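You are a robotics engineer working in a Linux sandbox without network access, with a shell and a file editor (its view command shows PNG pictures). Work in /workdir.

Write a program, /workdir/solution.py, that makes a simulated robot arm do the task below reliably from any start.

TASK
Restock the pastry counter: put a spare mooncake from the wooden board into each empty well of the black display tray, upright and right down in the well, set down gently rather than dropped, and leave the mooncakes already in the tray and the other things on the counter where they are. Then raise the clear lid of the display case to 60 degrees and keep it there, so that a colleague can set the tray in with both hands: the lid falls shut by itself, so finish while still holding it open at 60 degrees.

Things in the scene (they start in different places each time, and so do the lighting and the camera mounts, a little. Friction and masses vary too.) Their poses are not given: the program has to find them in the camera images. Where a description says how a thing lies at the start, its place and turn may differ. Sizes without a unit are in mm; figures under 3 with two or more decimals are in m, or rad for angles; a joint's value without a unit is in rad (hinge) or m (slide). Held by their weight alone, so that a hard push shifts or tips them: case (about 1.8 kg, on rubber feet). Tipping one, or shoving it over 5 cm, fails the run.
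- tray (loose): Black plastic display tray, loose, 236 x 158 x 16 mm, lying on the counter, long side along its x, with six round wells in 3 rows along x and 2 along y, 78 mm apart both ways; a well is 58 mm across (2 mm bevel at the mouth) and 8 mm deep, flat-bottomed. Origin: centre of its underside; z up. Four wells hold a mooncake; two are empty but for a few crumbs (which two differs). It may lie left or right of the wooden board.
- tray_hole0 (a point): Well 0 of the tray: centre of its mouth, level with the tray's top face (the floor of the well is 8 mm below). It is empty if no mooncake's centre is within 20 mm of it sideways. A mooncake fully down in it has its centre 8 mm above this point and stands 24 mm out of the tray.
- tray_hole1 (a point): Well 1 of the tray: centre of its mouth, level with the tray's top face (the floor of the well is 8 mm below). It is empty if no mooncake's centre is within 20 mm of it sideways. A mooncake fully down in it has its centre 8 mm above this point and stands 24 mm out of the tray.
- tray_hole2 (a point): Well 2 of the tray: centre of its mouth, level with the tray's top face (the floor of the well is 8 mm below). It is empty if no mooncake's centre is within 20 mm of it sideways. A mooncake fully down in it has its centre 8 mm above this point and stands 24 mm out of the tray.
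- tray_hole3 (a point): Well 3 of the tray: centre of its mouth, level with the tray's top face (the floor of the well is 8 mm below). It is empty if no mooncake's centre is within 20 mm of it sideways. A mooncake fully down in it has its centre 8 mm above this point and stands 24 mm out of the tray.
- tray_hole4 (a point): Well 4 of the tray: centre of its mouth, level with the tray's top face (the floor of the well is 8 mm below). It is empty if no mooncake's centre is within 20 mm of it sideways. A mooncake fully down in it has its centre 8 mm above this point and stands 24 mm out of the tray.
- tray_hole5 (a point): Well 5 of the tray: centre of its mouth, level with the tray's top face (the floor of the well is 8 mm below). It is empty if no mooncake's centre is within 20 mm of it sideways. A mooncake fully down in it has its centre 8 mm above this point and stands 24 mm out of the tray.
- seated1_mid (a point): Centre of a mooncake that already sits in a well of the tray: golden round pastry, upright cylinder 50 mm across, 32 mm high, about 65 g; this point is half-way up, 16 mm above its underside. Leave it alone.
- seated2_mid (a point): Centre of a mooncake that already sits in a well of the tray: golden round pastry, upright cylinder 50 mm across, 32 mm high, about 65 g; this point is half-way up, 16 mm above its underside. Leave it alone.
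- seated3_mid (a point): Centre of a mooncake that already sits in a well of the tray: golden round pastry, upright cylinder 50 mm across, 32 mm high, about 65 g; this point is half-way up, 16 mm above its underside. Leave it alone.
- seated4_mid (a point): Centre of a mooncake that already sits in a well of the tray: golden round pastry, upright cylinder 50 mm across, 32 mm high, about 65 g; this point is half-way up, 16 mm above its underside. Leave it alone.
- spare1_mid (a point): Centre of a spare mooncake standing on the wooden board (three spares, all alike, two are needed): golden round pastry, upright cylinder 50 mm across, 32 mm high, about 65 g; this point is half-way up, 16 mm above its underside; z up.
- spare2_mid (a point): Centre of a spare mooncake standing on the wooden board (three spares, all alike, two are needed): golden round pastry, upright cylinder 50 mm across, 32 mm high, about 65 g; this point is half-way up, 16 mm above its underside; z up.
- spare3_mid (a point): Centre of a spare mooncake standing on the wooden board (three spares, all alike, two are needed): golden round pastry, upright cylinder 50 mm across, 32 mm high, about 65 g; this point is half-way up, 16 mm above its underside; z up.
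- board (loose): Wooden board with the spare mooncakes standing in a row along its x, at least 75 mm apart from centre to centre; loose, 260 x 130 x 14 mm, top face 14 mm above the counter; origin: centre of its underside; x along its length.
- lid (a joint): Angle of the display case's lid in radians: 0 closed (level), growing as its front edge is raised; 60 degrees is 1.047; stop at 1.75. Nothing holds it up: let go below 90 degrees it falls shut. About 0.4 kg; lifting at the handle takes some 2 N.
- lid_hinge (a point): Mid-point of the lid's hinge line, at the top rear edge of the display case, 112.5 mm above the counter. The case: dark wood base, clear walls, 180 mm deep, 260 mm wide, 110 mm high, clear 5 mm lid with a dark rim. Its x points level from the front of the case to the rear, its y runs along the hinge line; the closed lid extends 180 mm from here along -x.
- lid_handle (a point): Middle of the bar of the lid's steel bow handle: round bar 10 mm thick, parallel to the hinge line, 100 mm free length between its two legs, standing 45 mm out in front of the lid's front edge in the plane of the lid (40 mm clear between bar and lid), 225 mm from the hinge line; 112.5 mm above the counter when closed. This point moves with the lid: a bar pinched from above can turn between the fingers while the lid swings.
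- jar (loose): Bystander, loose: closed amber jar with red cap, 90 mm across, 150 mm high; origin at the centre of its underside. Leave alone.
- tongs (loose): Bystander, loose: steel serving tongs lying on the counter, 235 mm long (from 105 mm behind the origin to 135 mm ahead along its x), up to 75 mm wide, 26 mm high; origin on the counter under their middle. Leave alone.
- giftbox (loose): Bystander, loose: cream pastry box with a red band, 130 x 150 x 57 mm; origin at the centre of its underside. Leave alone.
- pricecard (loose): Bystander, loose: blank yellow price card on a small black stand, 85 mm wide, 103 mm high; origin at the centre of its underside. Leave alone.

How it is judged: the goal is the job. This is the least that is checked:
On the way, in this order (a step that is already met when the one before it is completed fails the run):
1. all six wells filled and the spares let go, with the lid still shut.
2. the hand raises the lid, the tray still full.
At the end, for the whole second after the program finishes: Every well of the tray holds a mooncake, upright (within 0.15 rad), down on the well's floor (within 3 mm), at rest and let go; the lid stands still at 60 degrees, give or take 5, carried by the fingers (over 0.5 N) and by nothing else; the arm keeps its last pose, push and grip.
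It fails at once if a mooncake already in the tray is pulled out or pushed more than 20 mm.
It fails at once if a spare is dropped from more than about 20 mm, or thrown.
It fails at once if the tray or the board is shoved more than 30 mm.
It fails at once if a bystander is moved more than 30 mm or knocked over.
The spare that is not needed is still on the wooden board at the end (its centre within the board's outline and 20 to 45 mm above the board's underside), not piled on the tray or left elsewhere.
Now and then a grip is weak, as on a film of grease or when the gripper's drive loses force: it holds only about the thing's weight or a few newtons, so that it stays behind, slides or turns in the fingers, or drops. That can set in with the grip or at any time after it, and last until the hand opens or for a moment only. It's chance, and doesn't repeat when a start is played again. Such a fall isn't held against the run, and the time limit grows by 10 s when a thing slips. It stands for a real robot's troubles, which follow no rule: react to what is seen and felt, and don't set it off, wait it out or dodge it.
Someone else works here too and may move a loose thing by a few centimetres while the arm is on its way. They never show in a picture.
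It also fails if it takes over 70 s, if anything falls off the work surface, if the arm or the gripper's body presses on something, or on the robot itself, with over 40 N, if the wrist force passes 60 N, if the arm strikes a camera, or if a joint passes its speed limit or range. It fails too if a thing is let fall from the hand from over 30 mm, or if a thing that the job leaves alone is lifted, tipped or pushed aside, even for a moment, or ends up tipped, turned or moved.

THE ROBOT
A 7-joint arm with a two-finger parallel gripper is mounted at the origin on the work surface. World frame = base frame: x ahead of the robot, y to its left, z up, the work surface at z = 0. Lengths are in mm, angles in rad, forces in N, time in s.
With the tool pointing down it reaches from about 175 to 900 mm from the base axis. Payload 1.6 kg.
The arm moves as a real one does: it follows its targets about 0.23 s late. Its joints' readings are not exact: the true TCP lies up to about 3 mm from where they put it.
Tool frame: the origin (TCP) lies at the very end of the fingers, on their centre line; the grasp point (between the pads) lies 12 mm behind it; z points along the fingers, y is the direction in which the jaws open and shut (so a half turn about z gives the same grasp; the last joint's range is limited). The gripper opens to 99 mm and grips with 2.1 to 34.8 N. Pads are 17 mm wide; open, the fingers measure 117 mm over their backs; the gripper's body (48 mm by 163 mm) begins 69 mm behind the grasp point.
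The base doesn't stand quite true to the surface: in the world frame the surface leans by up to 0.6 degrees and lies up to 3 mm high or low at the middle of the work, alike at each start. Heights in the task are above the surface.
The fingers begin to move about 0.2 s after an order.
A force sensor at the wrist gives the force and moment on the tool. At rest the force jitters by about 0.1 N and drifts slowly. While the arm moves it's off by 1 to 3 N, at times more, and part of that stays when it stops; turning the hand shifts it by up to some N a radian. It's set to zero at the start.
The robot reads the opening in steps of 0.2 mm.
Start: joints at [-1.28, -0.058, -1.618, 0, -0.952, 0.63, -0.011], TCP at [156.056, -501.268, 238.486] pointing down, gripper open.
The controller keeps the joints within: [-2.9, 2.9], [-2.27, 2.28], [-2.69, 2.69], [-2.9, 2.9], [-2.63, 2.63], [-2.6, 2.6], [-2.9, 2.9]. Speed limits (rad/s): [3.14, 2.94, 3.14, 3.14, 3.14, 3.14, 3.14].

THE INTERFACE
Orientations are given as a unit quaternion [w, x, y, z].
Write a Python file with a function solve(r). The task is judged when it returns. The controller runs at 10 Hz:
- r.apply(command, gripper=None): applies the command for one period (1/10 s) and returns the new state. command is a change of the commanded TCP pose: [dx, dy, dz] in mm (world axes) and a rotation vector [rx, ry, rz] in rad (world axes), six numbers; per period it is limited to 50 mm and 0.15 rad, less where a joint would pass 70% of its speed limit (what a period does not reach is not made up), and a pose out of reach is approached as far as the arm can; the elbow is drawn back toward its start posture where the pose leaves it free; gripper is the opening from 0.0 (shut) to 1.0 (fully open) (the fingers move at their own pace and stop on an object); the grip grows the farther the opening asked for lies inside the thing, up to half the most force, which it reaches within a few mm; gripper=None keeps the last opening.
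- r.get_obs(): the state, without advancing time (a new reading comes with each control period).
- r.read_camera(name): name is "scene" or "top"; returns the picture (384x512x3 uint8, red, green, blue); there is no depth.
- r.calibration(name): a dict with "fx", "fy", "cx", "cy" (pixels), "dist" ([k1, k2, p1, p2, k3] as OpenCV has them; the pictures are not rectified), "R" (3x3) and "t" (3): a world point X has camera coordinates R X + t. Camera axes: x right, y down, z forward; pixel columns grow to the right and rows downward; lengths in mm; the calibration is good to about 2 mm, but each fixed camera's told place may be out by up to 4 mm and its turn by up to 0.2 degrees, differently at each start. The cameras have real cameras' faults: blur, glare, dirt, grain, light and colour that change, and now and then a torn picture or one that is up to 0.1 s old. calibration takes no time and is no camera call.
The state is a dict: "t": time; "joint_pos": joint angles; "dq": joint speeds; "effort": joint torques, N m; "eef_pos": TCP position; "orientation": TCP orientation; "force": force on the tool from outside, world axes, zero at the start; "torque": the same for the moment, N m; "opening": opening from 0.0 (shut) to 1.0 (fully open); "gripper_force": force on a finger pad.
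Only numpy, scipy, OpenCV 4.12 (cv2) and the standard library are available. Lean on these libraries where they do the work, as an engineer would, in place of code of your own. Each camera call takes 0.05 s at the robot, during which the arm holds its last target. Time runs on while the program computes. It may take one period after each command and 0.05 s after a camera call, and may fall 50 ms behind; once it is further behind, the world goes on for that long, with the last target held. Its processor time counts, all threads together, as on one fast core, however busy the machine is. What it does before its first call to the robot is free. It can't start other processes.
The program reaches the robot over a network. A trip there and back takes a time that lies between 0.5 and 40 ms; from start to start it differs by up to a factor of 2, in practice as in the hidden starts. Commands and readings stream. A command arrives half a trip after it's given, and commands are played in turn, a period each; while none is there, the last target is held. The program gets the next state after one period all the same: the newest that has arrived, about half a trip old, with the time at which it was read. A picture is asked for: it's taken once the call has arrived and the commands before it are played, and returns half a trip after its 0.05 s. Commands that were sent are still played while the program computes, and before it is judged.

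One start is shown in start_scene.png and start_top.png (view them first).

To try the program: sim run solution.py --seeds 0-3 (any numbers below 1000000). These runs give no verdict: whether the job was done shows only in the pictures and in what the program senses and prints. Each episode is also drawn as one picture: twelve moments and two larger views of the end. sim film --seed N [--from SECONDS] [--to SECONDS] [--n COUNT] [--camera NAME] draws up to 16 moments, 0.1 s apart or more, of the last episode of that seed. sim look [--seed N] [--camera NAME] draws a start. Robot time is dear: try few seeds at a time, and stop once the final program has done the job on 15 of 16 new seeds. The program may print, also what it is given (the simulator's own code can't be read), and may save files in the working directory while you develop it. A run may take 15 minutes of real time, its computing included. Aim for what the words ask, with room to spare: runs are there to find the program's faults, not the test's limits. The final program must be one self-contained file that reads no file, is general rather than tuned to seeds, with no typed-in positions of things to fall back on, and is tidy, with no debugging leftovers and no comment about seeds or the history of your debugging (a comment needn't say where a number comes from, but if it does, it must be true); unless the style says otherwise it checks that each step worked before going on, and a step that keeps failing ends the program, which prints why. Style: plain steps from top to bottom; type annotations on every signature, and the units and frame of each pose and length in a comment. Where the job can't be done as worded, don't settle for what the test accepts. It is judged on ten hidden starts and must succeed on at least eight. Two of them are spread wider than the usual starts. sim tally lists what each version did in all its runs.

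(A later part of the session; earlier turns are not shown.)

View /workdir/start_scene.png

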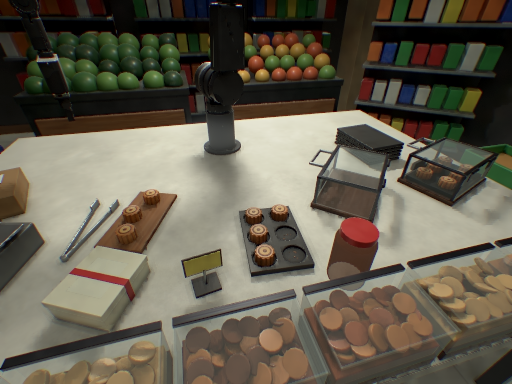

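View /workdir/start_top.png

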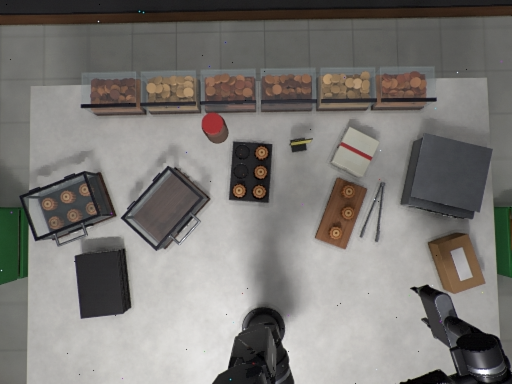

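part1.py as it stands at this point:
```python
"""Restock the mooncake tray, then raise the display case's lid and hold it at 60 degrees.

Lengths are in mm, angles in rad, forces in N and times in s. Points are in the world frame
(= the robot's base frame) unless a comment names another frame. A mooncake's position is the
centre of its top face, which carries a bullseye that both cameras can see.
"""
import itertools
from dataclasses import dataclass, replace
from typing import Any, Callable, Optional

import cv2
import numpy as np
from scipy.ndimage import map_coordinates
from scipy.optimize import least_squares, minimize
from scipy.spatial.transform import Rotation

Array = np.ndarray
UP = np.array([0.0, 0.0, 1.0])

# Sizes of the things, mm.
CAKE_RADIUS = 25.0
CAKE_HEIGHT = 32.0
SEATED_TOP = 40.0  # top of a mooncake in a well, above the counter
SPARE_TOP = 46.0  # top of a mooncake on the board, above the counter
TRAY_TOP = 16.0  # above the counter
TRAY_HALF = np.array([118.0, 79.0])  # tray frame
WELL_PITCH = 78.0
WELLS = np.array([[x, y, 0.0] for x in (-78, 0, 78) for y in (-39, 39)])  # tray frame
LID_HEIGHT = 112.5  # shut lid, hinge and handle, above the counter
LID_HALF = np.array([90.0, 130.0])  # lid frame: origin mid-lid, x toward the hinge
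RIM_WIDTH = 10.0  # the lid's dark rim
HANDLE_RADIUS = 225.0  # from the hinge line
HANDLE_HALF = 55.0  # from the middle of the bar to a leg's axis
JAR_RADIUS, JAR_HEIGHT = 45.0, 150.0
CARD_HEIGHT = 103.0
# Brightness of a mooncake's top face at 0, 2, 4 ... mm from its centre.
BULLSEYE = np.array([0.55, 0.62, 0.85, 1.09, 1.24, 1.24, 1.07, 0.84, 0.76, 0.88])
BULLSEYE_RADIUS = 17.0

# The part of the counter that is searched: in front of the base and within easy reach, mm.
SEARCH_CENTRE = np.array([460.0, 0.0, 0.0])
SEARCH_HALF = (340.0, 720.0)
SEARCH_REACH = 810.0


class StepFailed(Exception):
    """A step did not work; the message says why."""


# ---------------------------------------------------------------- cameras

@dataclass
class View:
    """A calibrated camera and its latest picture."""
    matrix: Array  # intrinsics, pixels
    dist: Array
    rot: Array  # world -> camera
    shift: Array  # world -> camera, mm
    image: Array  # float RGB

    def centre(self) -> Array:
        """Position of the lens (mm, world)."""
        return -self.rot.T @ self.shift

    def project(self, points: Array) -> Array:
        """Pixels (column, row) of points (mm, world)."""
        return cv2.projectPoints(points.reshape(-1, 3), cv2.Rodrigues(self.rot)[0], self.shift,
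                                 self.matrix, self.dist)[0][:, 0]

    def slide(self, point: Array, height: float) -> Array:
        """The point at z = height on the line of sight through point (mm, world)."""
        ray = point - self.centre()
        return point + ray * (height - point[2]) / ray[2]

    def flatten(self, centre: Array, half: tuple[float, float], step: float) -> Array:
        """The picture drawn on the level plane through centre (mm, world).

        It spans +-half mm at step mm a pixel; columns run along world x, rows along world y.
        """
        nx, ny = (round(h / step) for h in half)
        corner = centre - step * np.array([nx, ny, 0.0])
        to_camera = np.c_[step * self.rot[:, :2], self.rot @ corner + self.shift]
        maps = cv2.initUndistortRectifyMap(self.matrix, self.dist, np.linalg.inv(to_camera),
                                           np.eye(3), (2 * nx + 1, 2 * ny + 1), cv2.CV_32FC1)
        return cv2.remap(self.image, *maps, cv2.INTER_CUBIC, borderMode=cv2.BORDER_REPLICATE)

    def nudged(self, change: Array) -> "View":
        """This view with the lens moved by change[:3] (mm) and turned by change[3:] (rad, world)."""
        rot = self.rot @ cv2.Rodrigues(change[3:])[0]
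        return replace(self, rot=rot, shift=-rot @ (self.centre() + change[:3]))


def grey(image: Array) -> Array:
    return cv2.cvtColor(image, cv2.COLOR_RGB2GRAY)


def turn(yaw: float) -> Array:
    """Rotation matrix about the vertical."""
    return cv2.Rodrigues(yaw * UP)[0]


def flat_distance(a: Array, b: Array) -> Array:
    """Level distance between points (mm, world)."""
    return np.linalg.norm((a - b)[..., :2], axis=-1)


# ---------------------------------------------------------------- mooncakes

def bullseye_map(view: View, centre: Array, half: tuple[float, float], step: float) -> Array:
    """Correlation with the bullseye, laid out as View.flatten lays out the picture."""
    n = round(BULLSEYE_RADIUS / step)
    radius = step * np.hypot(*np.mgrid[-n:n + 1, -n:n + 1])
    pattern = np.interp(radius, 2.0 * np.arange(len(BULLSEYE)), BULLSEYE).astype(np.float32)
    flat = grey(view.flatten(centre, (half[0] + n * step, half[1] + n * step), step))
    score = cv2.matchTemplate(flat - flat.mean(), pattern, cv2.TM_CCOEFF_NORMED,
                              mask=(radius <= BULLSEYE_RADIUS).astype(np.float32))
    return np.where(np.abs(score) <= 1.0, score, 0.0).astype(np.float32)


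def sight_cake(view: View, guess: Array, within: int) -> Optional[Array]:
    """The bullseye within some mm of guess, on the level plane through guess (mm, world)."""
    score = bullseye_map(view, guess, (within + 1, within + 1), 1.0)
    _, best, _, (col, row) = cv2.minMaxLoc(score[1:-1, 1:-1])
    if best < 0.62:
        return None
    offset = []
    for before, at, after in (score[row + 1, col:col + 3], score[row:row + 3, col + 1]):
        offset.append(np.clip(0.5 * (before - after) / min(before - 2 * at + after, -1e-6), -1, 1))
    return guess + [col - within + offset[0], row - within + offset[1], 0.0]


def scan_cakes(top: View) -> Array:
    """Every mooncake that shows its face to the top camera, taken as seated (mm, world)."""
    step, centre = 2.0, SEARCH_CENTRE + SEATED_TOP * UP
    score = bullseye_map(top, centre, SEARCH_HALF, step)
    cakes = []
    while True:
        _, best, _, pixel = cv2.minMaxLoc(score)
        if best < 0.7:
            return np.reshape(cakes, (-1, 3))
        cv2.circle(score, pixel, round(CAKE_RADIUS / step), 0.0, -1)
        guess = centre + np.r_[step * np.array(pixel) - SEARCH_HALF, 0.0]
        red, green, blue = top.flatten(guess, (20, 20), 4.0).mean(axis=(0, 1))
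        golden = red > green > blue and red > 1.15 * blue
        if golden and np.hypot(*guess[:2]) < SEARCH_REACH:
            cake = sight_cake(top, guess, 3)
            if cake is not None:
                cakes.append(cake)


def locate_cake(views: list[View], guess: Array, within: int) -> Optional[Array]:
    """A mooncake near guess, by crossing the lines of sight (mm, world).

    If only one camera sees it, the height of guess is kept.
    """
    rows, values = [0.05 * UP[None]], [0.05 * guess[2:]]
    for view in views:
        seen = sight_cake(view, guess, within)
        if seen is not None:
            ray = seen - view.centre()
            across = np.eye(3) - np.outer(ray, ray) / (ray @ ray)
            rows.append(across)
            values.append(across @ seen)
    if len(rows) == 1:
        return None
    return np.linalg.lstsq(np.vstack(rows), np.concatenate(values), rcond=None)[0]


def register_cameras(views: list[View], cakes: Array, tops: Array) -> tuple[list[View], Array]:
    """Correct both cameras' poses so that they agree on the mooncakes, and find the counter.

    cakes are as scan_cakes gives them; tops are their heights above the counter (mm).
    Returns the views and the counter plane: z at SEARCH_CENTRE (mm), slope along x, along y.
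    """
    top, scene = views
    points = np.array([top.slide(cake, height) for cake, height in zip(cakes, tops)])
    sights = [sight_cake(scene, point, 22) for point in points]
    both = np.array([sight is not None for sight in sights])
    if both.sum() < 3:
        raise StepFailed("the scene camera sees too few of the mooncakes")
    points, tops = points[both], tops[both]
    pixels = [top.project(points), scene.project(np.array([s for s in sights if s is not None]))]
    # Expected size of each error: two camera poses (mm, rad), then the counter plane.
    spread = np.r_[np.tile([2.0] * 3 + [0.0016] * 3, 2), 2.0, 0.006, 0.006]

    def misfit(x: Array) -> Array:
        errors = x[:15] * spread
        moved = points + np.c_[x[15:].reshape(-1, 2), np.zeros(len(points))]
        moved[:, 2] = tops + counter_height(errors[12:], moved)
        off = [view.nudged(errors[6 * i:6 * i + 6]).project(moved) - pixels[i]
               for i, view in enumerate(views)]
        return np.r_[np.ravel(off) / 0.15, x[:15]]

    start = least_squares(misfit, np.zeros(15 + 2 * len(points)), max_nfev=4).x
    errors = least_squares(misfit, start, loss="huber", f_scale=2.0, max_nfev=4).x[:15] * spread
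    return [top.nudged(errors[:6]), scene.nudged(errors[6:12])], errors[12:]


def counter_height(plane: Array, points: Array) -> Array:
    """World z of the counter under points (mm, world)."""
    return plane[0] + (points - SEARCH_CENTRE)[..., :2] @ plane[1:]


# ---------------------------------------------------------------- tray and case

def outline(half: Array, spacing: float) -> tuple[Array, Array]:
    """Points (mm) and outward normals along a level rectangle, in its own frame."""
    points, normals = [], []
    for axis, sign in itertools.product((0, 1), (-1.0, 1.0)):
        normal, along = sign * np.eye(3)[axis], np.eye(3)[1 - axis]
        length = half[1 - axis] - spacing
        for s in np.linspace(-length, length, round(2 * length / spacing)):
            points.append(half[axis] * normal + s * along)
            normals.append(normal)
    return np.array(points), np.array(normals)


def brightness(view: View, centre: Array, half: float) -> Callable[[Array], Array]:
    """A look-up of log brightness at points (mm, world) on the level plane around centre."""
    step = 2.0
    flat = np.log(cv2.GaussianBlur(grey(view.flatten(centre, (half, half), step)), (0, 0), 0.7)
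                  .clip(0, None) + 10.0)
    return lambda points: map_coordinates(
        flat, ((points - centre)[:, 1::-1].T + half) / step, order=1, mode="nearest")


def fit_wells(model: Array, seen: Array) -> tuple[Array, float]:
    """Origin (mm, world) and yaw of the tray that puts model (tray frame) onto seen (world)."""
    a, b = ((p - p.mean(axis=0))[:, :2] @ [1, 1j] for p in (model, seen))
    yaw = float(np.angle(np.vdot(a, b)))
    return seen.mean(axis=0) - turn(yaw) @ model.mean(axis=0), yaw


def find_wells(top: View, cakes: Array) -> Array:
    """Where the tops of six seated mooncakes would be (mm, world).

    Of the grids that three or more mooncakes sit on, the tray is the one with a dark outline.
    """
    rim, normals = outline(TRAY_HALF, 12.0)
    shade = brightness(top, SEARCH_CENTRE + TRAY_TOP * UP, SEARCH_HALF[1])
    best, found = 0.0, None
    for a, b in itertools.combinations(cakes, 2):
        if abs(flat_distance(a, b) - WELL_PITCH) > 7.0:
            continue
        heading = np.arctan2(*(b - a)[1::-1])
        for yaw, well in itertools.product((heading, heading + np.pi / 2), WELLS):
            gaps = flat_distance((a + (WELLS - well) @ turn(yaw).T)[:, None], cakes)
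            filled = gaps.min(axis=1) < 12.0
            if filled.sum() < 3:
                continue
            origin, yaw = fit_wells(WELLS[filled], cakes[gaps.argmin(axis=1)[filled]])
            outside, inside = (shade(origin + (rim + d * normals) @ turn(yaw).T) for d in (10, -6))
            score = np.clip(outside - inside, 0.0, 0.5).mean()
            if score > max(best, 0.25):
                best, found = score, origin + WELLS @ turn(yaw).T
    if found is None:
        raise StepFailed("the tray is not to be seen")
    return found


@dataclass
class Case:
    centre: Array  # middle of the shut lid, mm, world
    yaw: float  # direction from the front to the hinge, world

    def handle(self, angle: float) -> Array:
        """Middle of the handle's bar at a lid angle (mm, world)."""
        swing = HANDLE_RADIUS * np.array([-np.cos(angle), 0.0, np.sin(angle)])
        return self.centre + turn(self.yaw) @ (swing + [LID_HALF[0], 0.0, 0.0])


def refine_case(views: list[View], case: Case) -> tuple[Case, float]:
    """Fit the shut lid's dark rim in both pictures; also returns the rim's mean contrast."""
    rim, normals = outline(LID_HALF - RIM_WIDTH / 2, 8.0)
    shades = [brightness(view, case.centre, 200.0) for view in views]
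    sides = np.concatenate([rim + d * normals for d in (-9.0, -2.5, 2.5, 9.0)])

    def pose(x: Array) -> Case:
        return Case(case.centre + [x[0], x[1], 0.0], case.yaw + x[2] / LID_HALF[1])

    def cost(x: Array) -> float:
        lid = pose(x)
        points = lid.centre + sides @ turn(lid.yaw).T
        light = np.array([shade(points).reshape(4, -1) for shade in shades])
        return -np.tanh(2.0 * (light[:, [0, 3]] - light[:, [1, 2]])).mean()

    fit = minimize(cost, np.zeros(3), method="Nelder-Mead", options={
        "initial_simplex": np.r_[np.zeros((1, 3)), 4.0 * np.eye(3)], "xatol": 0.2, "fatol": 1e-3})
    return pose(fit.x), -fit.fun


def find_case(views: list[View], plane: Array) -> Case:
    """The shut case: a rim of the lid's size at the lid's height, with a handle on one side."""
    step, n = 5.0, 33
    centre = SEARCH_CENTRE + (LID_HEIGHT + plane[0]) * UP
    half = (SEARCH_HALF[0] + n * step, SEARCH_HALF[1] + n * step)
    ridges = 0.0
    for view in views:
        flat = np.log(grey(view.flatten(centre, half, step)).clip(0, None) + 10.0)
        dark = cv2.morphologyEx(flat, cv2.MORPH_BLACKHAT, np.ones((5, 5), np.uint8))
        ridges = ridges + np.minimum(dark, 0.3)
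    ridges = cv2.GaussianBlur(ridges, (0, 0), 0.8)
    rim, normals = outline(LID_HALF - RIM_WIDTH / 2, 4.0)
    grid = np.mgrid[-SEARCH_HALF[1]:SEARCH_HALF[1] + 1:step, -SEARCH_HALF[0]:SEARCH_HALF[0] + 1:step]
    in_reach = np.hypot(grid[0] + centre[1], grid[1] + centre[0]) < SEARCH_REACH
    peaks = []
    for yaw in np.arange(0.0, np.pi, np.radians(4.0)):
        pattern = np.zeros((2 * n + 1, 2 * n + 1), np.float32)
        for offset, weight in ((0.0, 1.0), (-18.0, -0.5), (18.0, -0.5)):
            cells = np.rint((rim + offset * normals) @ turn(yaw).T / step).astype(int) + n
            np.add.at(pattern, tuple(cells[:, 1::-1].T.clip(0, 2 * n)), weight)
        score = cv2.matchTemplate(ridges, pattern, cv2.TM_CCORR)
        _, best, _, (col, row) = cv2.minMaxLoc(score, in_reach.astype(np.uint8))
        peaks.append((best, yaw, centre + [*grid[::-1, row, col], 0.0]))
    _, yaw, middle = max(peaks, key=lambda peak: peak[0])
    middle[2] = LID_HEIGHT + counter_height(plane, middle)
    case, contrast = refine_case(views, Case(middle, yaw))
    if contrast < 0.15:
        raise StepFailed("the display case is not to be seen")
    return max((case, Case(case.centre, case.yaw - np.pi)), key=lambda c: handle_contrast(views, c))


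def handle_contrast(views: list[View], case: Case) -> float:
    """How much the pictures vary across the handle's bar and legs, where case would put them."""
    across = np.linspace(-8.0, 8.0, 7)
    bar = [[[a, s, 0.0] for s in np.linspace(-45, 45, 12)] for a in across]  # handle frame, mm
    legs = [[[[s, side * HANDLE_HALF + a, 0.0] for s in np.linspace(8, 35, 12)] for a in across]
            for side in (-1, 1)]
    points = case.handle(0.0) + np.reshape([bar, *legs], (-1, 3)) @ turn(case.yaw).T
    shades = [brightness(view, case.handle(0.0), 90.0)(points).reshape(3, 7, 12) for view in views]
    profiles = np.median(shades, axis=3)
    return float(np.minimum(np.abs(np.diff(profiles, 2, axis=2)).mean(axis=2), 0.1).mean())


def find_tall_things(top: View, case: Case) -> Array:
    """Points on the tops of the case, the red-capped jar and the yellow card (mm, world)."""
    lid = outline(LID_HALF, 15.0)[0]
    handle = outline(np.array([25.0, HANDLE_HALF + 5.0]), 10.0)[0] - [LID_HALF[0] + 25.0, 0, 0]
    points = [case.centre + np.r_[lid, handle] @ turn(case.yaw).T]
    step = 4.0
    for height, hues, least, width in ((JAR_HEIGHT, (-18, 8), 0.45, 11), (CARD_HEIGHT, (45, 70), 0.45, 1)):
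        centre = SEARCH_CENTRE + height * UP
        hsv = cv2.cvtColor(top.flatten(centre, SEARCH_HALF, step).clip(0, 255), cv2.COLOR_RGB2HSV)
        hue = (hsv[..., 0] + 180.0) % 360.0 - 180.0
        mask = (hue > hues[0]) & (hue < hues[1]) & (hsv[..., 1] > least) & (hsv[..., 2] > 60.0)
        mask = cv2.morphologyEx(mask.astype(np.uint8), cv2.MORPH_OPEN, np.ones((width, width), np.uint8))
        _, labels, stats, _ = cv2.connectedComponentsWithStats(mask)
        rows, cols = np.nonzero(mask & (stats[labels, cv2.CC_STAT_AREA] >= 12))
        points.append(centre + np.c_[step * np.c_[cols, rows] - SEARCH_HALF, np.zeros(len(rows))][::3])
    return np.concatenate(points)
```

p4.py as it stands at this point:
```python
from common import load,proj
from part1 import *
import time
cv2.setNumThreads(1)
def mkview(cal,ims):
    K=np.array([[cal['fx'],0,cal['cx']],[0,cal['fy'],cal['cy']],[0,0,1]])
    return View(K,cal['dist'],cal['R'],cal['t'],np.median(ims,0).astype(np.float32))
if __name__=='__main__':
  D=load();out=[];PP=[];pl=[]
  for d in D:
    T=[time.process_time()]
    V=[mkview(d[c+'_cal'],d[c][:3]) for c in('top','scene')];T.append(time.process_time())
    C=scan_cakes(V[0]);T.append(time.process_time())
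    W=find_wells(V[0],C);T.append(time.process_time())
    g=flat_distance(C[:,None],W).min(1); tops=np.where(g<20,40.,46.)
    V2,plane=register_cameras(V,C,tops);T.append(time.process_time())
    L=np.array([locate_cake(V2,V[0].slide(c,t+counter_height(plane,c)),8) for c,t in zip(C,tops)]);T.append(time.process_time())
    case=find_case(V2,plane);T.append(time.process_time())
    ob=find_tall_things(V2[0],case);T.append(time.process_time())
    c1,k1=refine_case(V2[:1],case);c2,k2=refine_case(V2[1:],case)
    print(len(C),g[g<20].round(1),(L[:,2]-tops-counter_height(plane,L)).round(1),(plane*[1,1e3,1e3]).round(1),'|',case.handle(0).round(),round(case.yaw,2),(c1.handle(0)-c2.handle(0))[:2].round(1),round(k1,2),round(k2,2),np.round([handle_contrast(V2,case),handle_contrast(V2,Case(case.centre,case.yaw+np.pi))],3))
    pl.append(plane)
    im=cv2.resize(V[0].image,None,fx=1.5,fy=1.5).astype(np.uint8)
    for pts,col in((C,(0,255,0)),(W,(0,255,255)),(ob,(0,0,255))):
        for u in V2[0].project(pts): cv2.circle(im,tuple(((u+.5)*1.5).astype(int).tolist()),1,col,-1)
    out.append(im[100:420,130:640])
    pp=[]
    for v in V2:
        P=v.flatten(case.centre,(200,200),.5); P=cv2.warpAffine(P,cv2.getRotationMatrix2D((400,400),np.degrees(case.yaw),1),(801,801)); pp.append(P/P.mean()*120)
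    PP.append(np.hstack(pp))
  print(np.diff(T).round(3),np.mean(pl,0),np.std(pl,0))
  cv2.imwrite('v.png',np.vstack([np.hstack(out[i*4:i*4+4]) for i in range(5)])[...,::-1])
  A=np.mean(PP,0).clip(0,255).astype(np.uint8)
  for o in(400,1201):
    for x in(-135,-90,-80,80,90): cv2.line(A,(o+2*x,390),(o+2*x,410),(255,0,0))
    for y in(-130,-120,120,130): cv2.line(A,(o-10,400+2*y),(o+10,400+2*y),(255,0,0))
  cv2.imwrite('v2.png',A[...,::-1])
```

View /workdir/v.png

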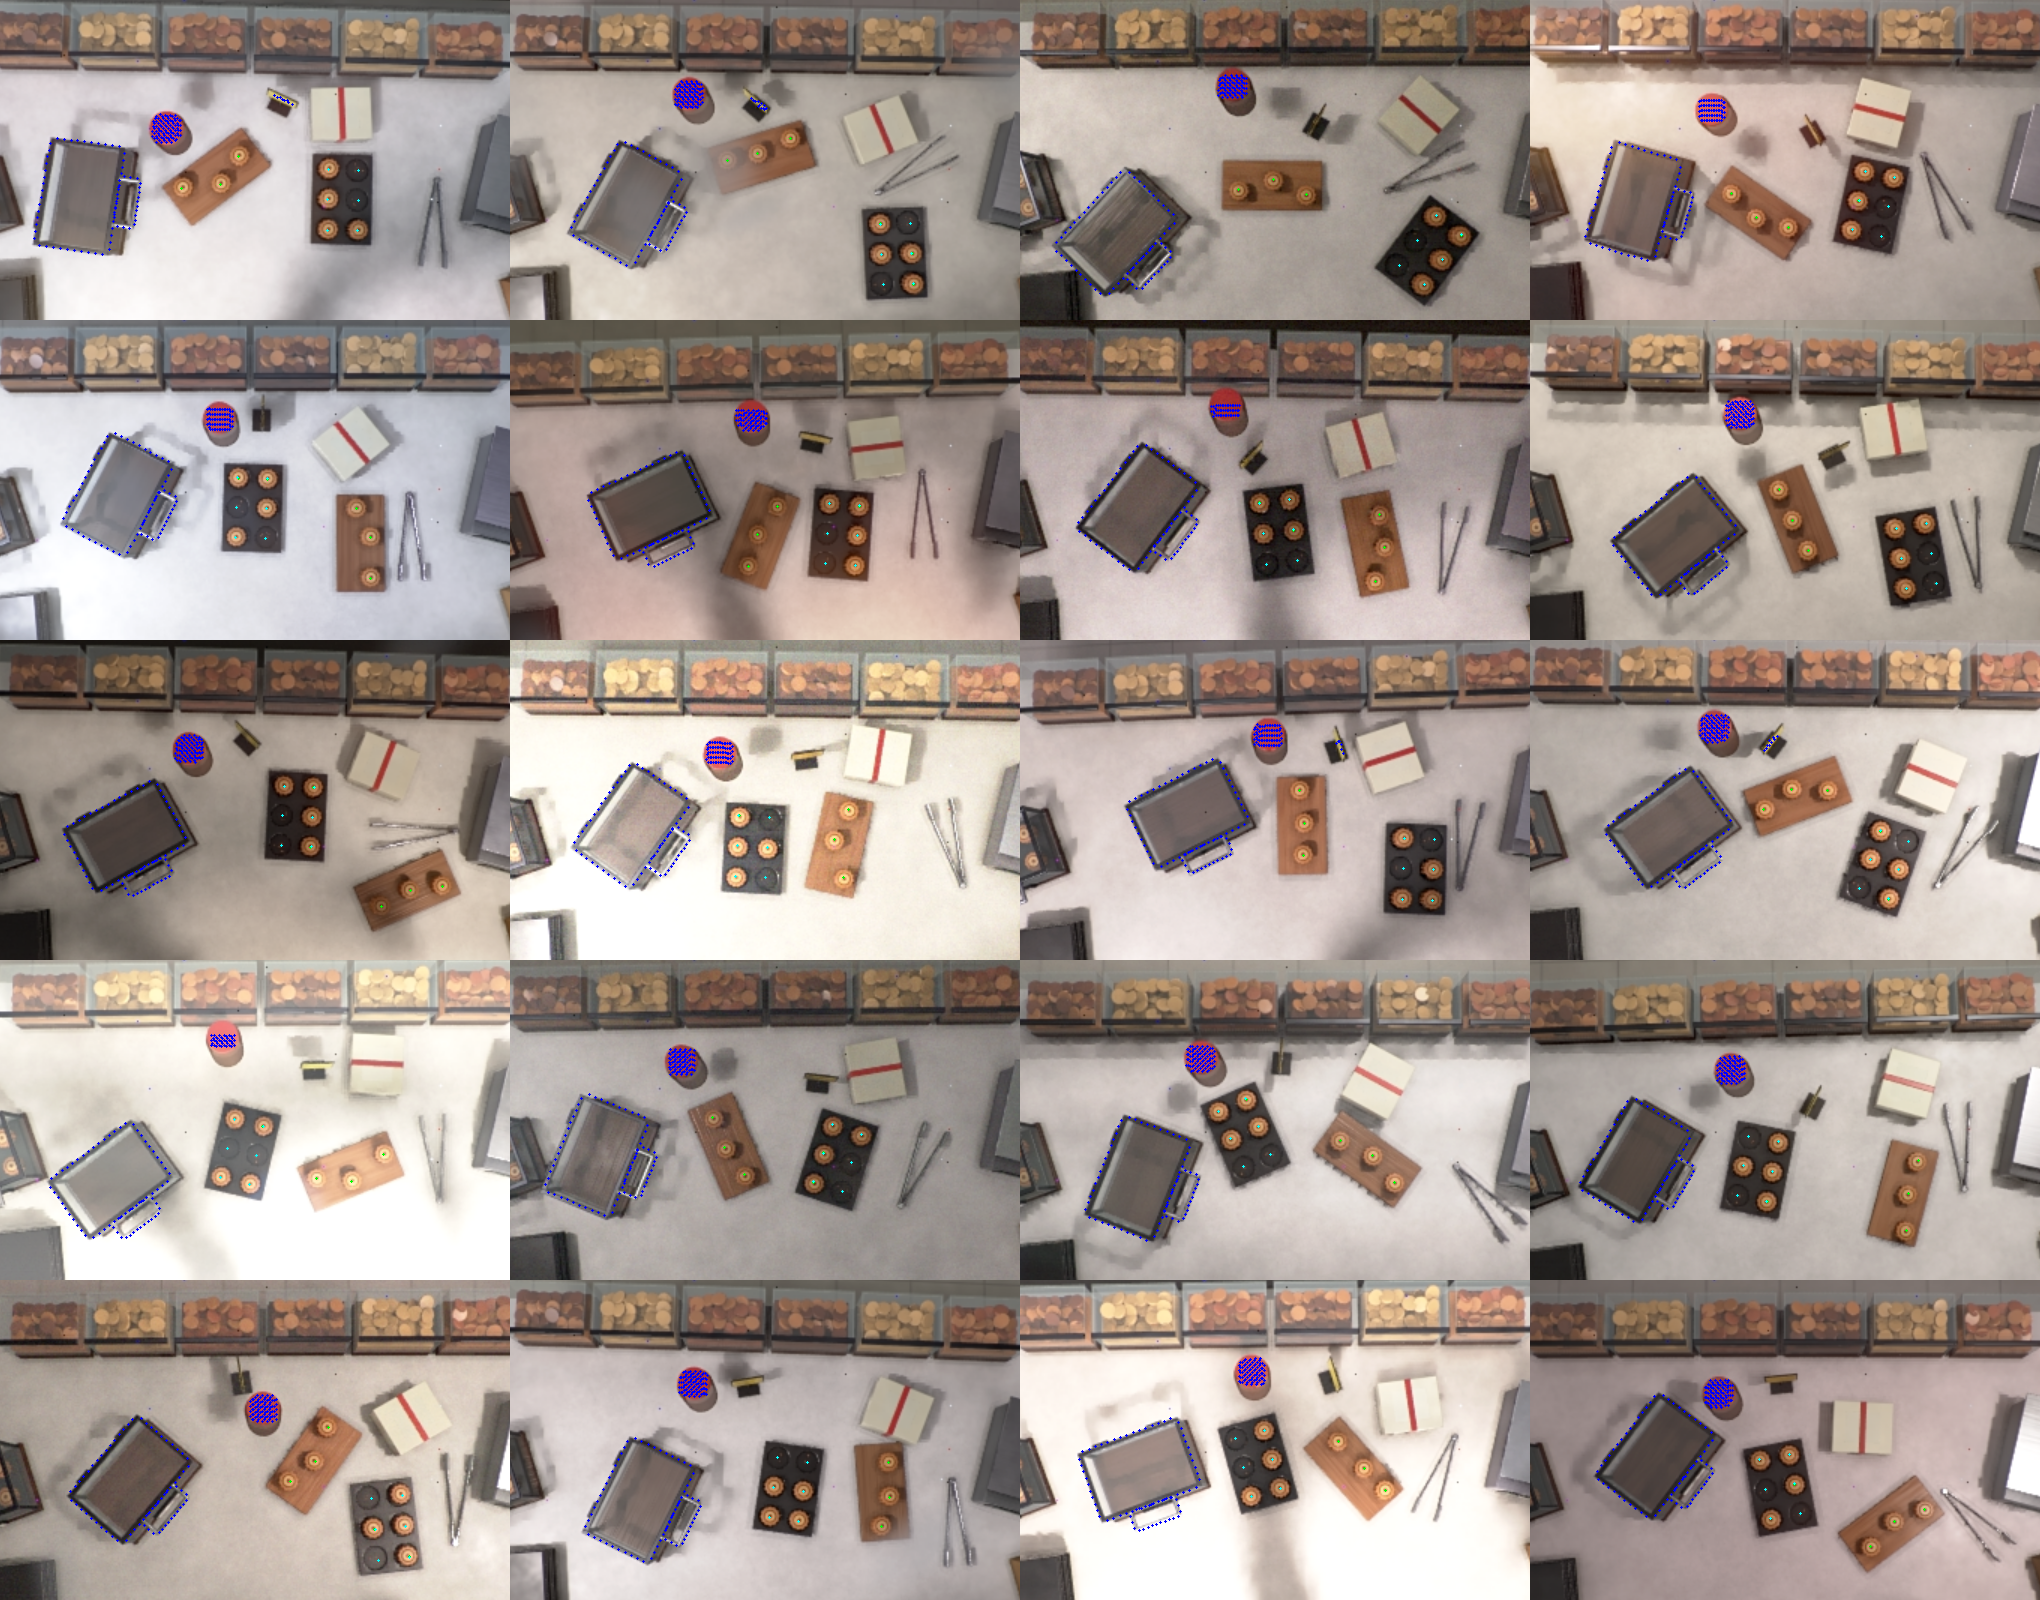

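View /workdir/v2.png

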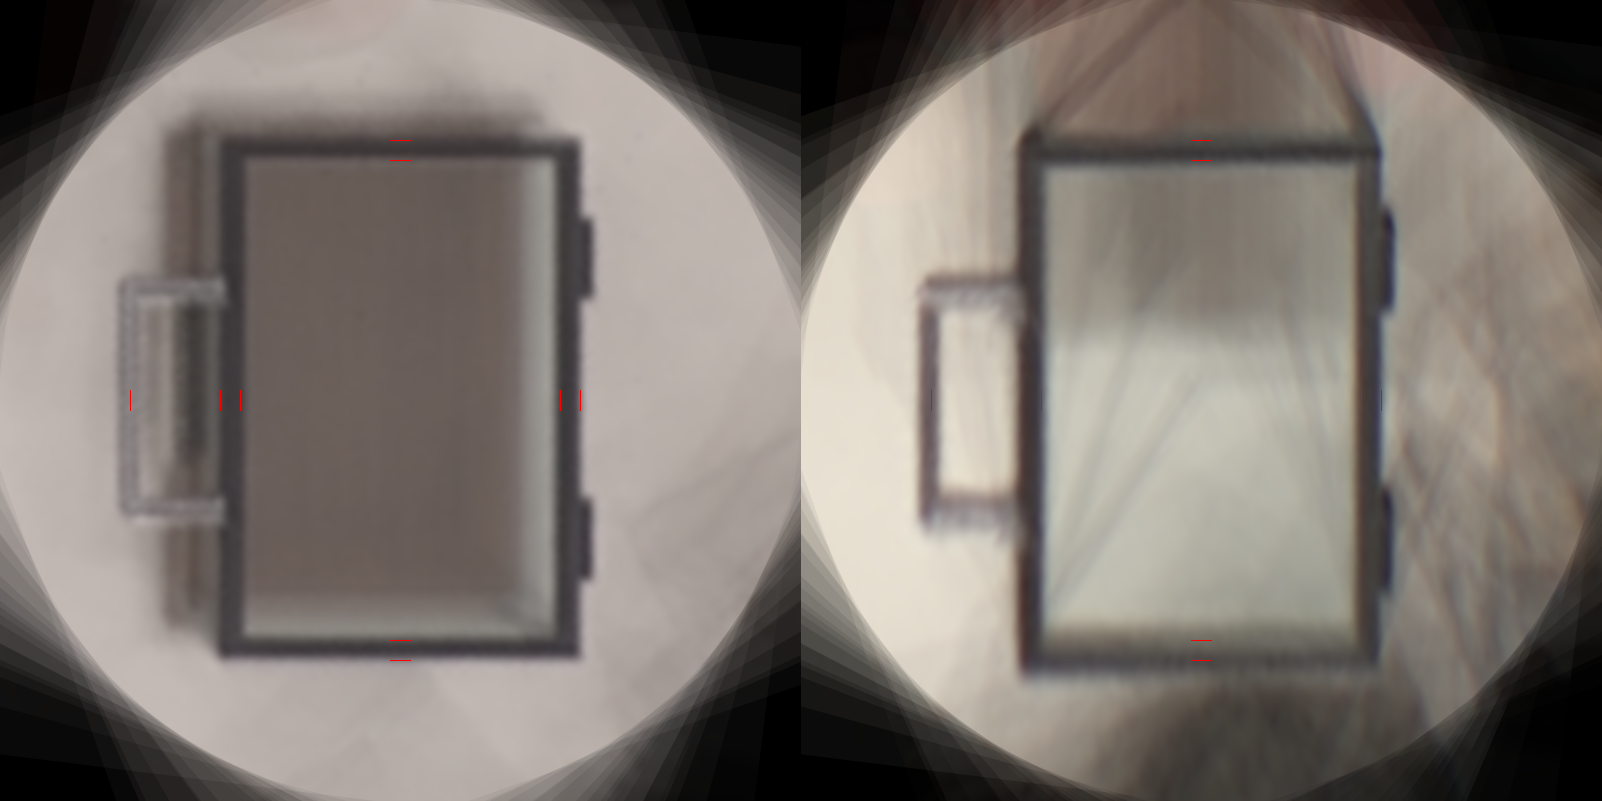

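```bash
cd /workdir; python3 - <<'E'
s=open('part1.py').read()
i=s.index('def find_tall_things')
s=s[:i]+'''def blobs(mask: Array, step: float, width: float, areas: tuple[float, float]) -> Array:
    """Centres (x, y in mm, world) of the patches in a mask of the search area.

    The mask has step mm a pixel; a patch is at least width mm wide, and areas bound it in mm^2.
    """
    disc = cv2.getStructuringElement(cv2.MORPH_ELLIPSE, (round(width / step) | 1,) * 2)
    solid = cv2.morphologyEx(mask.astype(np.uint8), cv2.MORPH_OPEN, disc)
    _, _, stats, centres = cv2.connectedComponentsWithStats(solid)
    area = stats[:, cv2.CC_STAT_AREA] * step ** 2
    return SEARCH_CENTRE[:2] + step * centres[(area > areas[0]) & (area < areas[1])] - SEARCH_HALF


def circle(radius: float) -> Array:
    """Points on a level circle about the origin (mm)."""
    angles = np.linspace(0.0, 2 * np.pi, 16, endpoint=False)
    return radius * np.c_[np.cos(angles), np.sin(angles), np.zeros(16)]


def find_tall_things(top: View, case: Case, wells: Array) -> Array:
    """Points around the tops of the case, the jar and the price card (mm, world).

    The jar is known by its red cap, the card by its small black stand.
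    """
    lid = outline(LID_HALF, 15.0)[0]
    handle = outline(np.array([25.0, HANDLE_HALF + 5.0]), 10.0)[0] - [LID_HALF[0] + 25.0, 0, 0]
    points = [case.centre + np.r_[lid, handle] @ turn(case.yaw).T]
    step = 4.0
    red, green, blue = top.flatten(SEARCH_CENTRE + JAR_HEIGHT * UP, SEARCH_HALF, step).transpose(2, 0, 1)
    for cap in blobs((red > 1.4 * green) & (red - green > 4 * (green - blue)), step, 40.0, (2000, 9000)):
        points.append(np.r_[cap, JAR_HEIGHT] + circle(JAR_RADIUS))
    value = top.flatten(SEARCH_CENTRE, SEARCH_HALF, step).max(axis=2)
    for stand in blobs(value < 0.55 * np.percentile(value, 70), step, 20.0, (800, 4500)):
        spot = np.r_[stand, CARD_HEIGHT]
        if flat_distance(spot, wells).min() > 60.0 and flat_distance(spot, case.centre) > 150.0:
            points.append(spot + circle(CARD_RADIUS))
    return np.concatenate(points)
'''
s=s.replace("CARD_HEIGHT = 103.0","CARD_RADIUS, CARD_HEIGHT = 43.0, 103.0")
s=s.replace("SEARCH_CENTRE = np.array([460.0, 0.0, 0.0])\nSEARCH_HALF = (340.0, 720.0)","SEARCH_CENTRE = np.array([480.0, 0.0, 0.0])\nSEARCH_HALF = (360.0, 720.0)")
open('part1.py','w').write(s)
E
sed -i 's/find_tall_things(V2\[0\],case)/find_tall_things(V2[0],case,W)/' p4.py; python3 p4.py | tail -1
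cat > iksim.py <<'E'
import numpy as np
from scipy.spatial.transform import Rotation as Ro
AX=np.array([[0,0,1],[0,1,0],[0,-1,0],[0,0,1],[0,-1,0],[0,1,0],[0,0,1.]])
L=np.array([[0,0,139.5],[0,4.5,139.5],[0,4.5,360.5],[0,4.5,233.9],[0,-2.5,233.9],[0,-2.5,132.3],[0,-2.5,149.2],[0,0,149.2]])
Q0=np.array([-1.28,-.058,-1.618,0,-.952,.63,-.011])
def fk(q):
    R=np.eye(3);p=L[0].copy();ps=[];ax=[]
    for j in range(7):
        ps.append(p.copy());ax.append(R@AX[j]);R=R@Ro.from_rotvec(AX[j]*q[j]).as_matrix();p=p+R@L[j+1]
    return p,R,np.array(ps),np.array(ax)
def ik(q,p,R):
    p0,R0,_,_=fk(q); rv=Ro.from_matrix(R@R0.T).as_rotvec()
    for u in np.r_[np.linspace(0,1,40),np.ones(30)]:
        a,B,ps,ax=fk(q);J=np.r_[np.cross(ax,a-ps).T/300,ax.T]
        e=np.r_[(p0+u*(p-p0)-a)/300,Ro.from_matrix(Ro.from_rotvec(u*rv).as_matrix()@R0@B.T).as_rotvec()]
        Ji=np.linalg.pinv(J);q=q+Ji@e+.1*(np.eye(7)-Ji@J)@(Q0-q)
    return q
def ori(az,t):
    z=np.array([np.cos(az)*np.sin(t),np.sin(az)*np.sin(t),-np.cos(t)]);y=np.array([-np.sin(az),np.cos(az),0]);return np.c_[np.cross(y,z),y,z]
if __name__=='__main__':
  Z=Ro.from_euler('z',np.pi/2).as_matrix()
  for p,R in [((400,-250,150),ori(-.55,.6)),((450,-50,110),ori(.5,.6)),((350,200,220),ori(.9,.7)@Z)]+[((x,0,28),ori(a,t)) for x,a,t in[(420,0,.62),(420,0,.5),(420,.5,.6),(380,0,.5),(380,.7,.5),(700,0,.75)]]+[((300,-346,28),ori(0,.6)),((375,197,100),ori(.72,.7)@Z),((375,197,100),ori(.72,.55)@Z),((405,183,100),ori(1.5,.7)@Z),((290,0,200),ori(0,.25))]:
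    p=np.array(p,float);q=ik(Q0,p,R);print(p,q.round(2),np.linalg.norm(p-298*R[:,2]-[0,0,279]).round(),fk(q)[2][[4,5]].round().tolist())
E
python3 iksim.py
```

View /workdir/v.png

```text
[0.047 0.084 0.029 0.072 0.029 0.08  0.012] [ 0.4130452  -0.00277509 -0.00331655] [0.85803911 0.00095821 0.00134232]
[ 400. -250.  150.] [-0.59 -0.72 -2.39  0.03 -0.87  0.   -0.06] 325.0 [[195.0, -119.0, 506.0], [258.0, -160.0, 396.0]]
[450. -50. 110.] [-0.6  -0.55 -2.39  0.6  -0.85  0.24 -1.33] 338.0 [[222.0, -139.0, 461.0], [304.0, -129.0, 358.0]]
[350. 200. 220.] [-0.13 -0.94 -2.38  0.6  -1.29  0.05  0.51] 290.0 [[172.0, -12.0, 550.0], [231.0, 51.0, 450.0]]
[420.   0.  28.] [-0.04 -0.75 -2.64  0.04 -0.87 -0.25 -0.07] 247.0 [[199.0, 3.0, 394.0], [247.0, 2.0, 271.0]]
[420.   0.  28.] [-0.03 -0.64 -2.55  0.02 -0.84 -0.11 -0.04] 277.0 [[226.0, 4.0, 412.0], [277.0, 2.0, 290.0]]
[420.   0.  28.] [-0.51 -0.61 -2.6   0.65 -0.76  0.16 -1.35] 284.0 [[197.0, -97.0, 382.0], [274.0, -79.0, 276.0]]
[380.   0.  28.] [-0.04 -0.8  -2.62  0.02 -1.   -0.17 -0.05] 237.0 [[194.0, 4.0, 415.0], [237.0, 2.0, 290.0]]
[380.   0.  28.] [-0.54 -0.59 -2.54  0.54 -0.87  0.21 -1.47] 286.0 [[206.0, -109.0, 404.0], [272.0, -91.0, 291.0]]
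[700.   0.  28.] [-0.02  0.14 -2.06  0.07 -0.39 -0.2  -0.08] 498.0 [[428.0, 3.0, 359.0], [497.0, 2.0, 246.0]]
[ 300. -346.   28.] [-1.38 -0.24 -2.36  0.71 -0.7   0.32 -1.76] 370.0 [[71.0, -305.0, 385.0], [134.0, -346.0, 276.0]]
[375. 197. 100.] [-0.02 -0.8  -2.56  0.58 -1.19 -0.28  0.58] 246.0 [[201.0, 7.0, 441.0], [231.0, 72.0, 330.0]]
[375. 197. 100.] [ 0.19 -0.7  -2.44  0.33 -1.09 -0.14  0.9 ] 285.0 [[223.0, 53.0, 475.0], [257.0, 97.0, 355.0]]
[405. 183. 100.] [-0.23 -0.2  -2.19  0.71 -1.    0.34 -0.4 ] 395.0 [[348.0, -69.0, 438.0], [392.0, -7.0, 330.0]]
[290.   0. 200.] [-0.03 -0.99 -2.29  0.01 -1.31  0.28 -0.03] 301.0 [[149.0, 6.0, 603.0], [216.0, 2.0, 489.0]]
```

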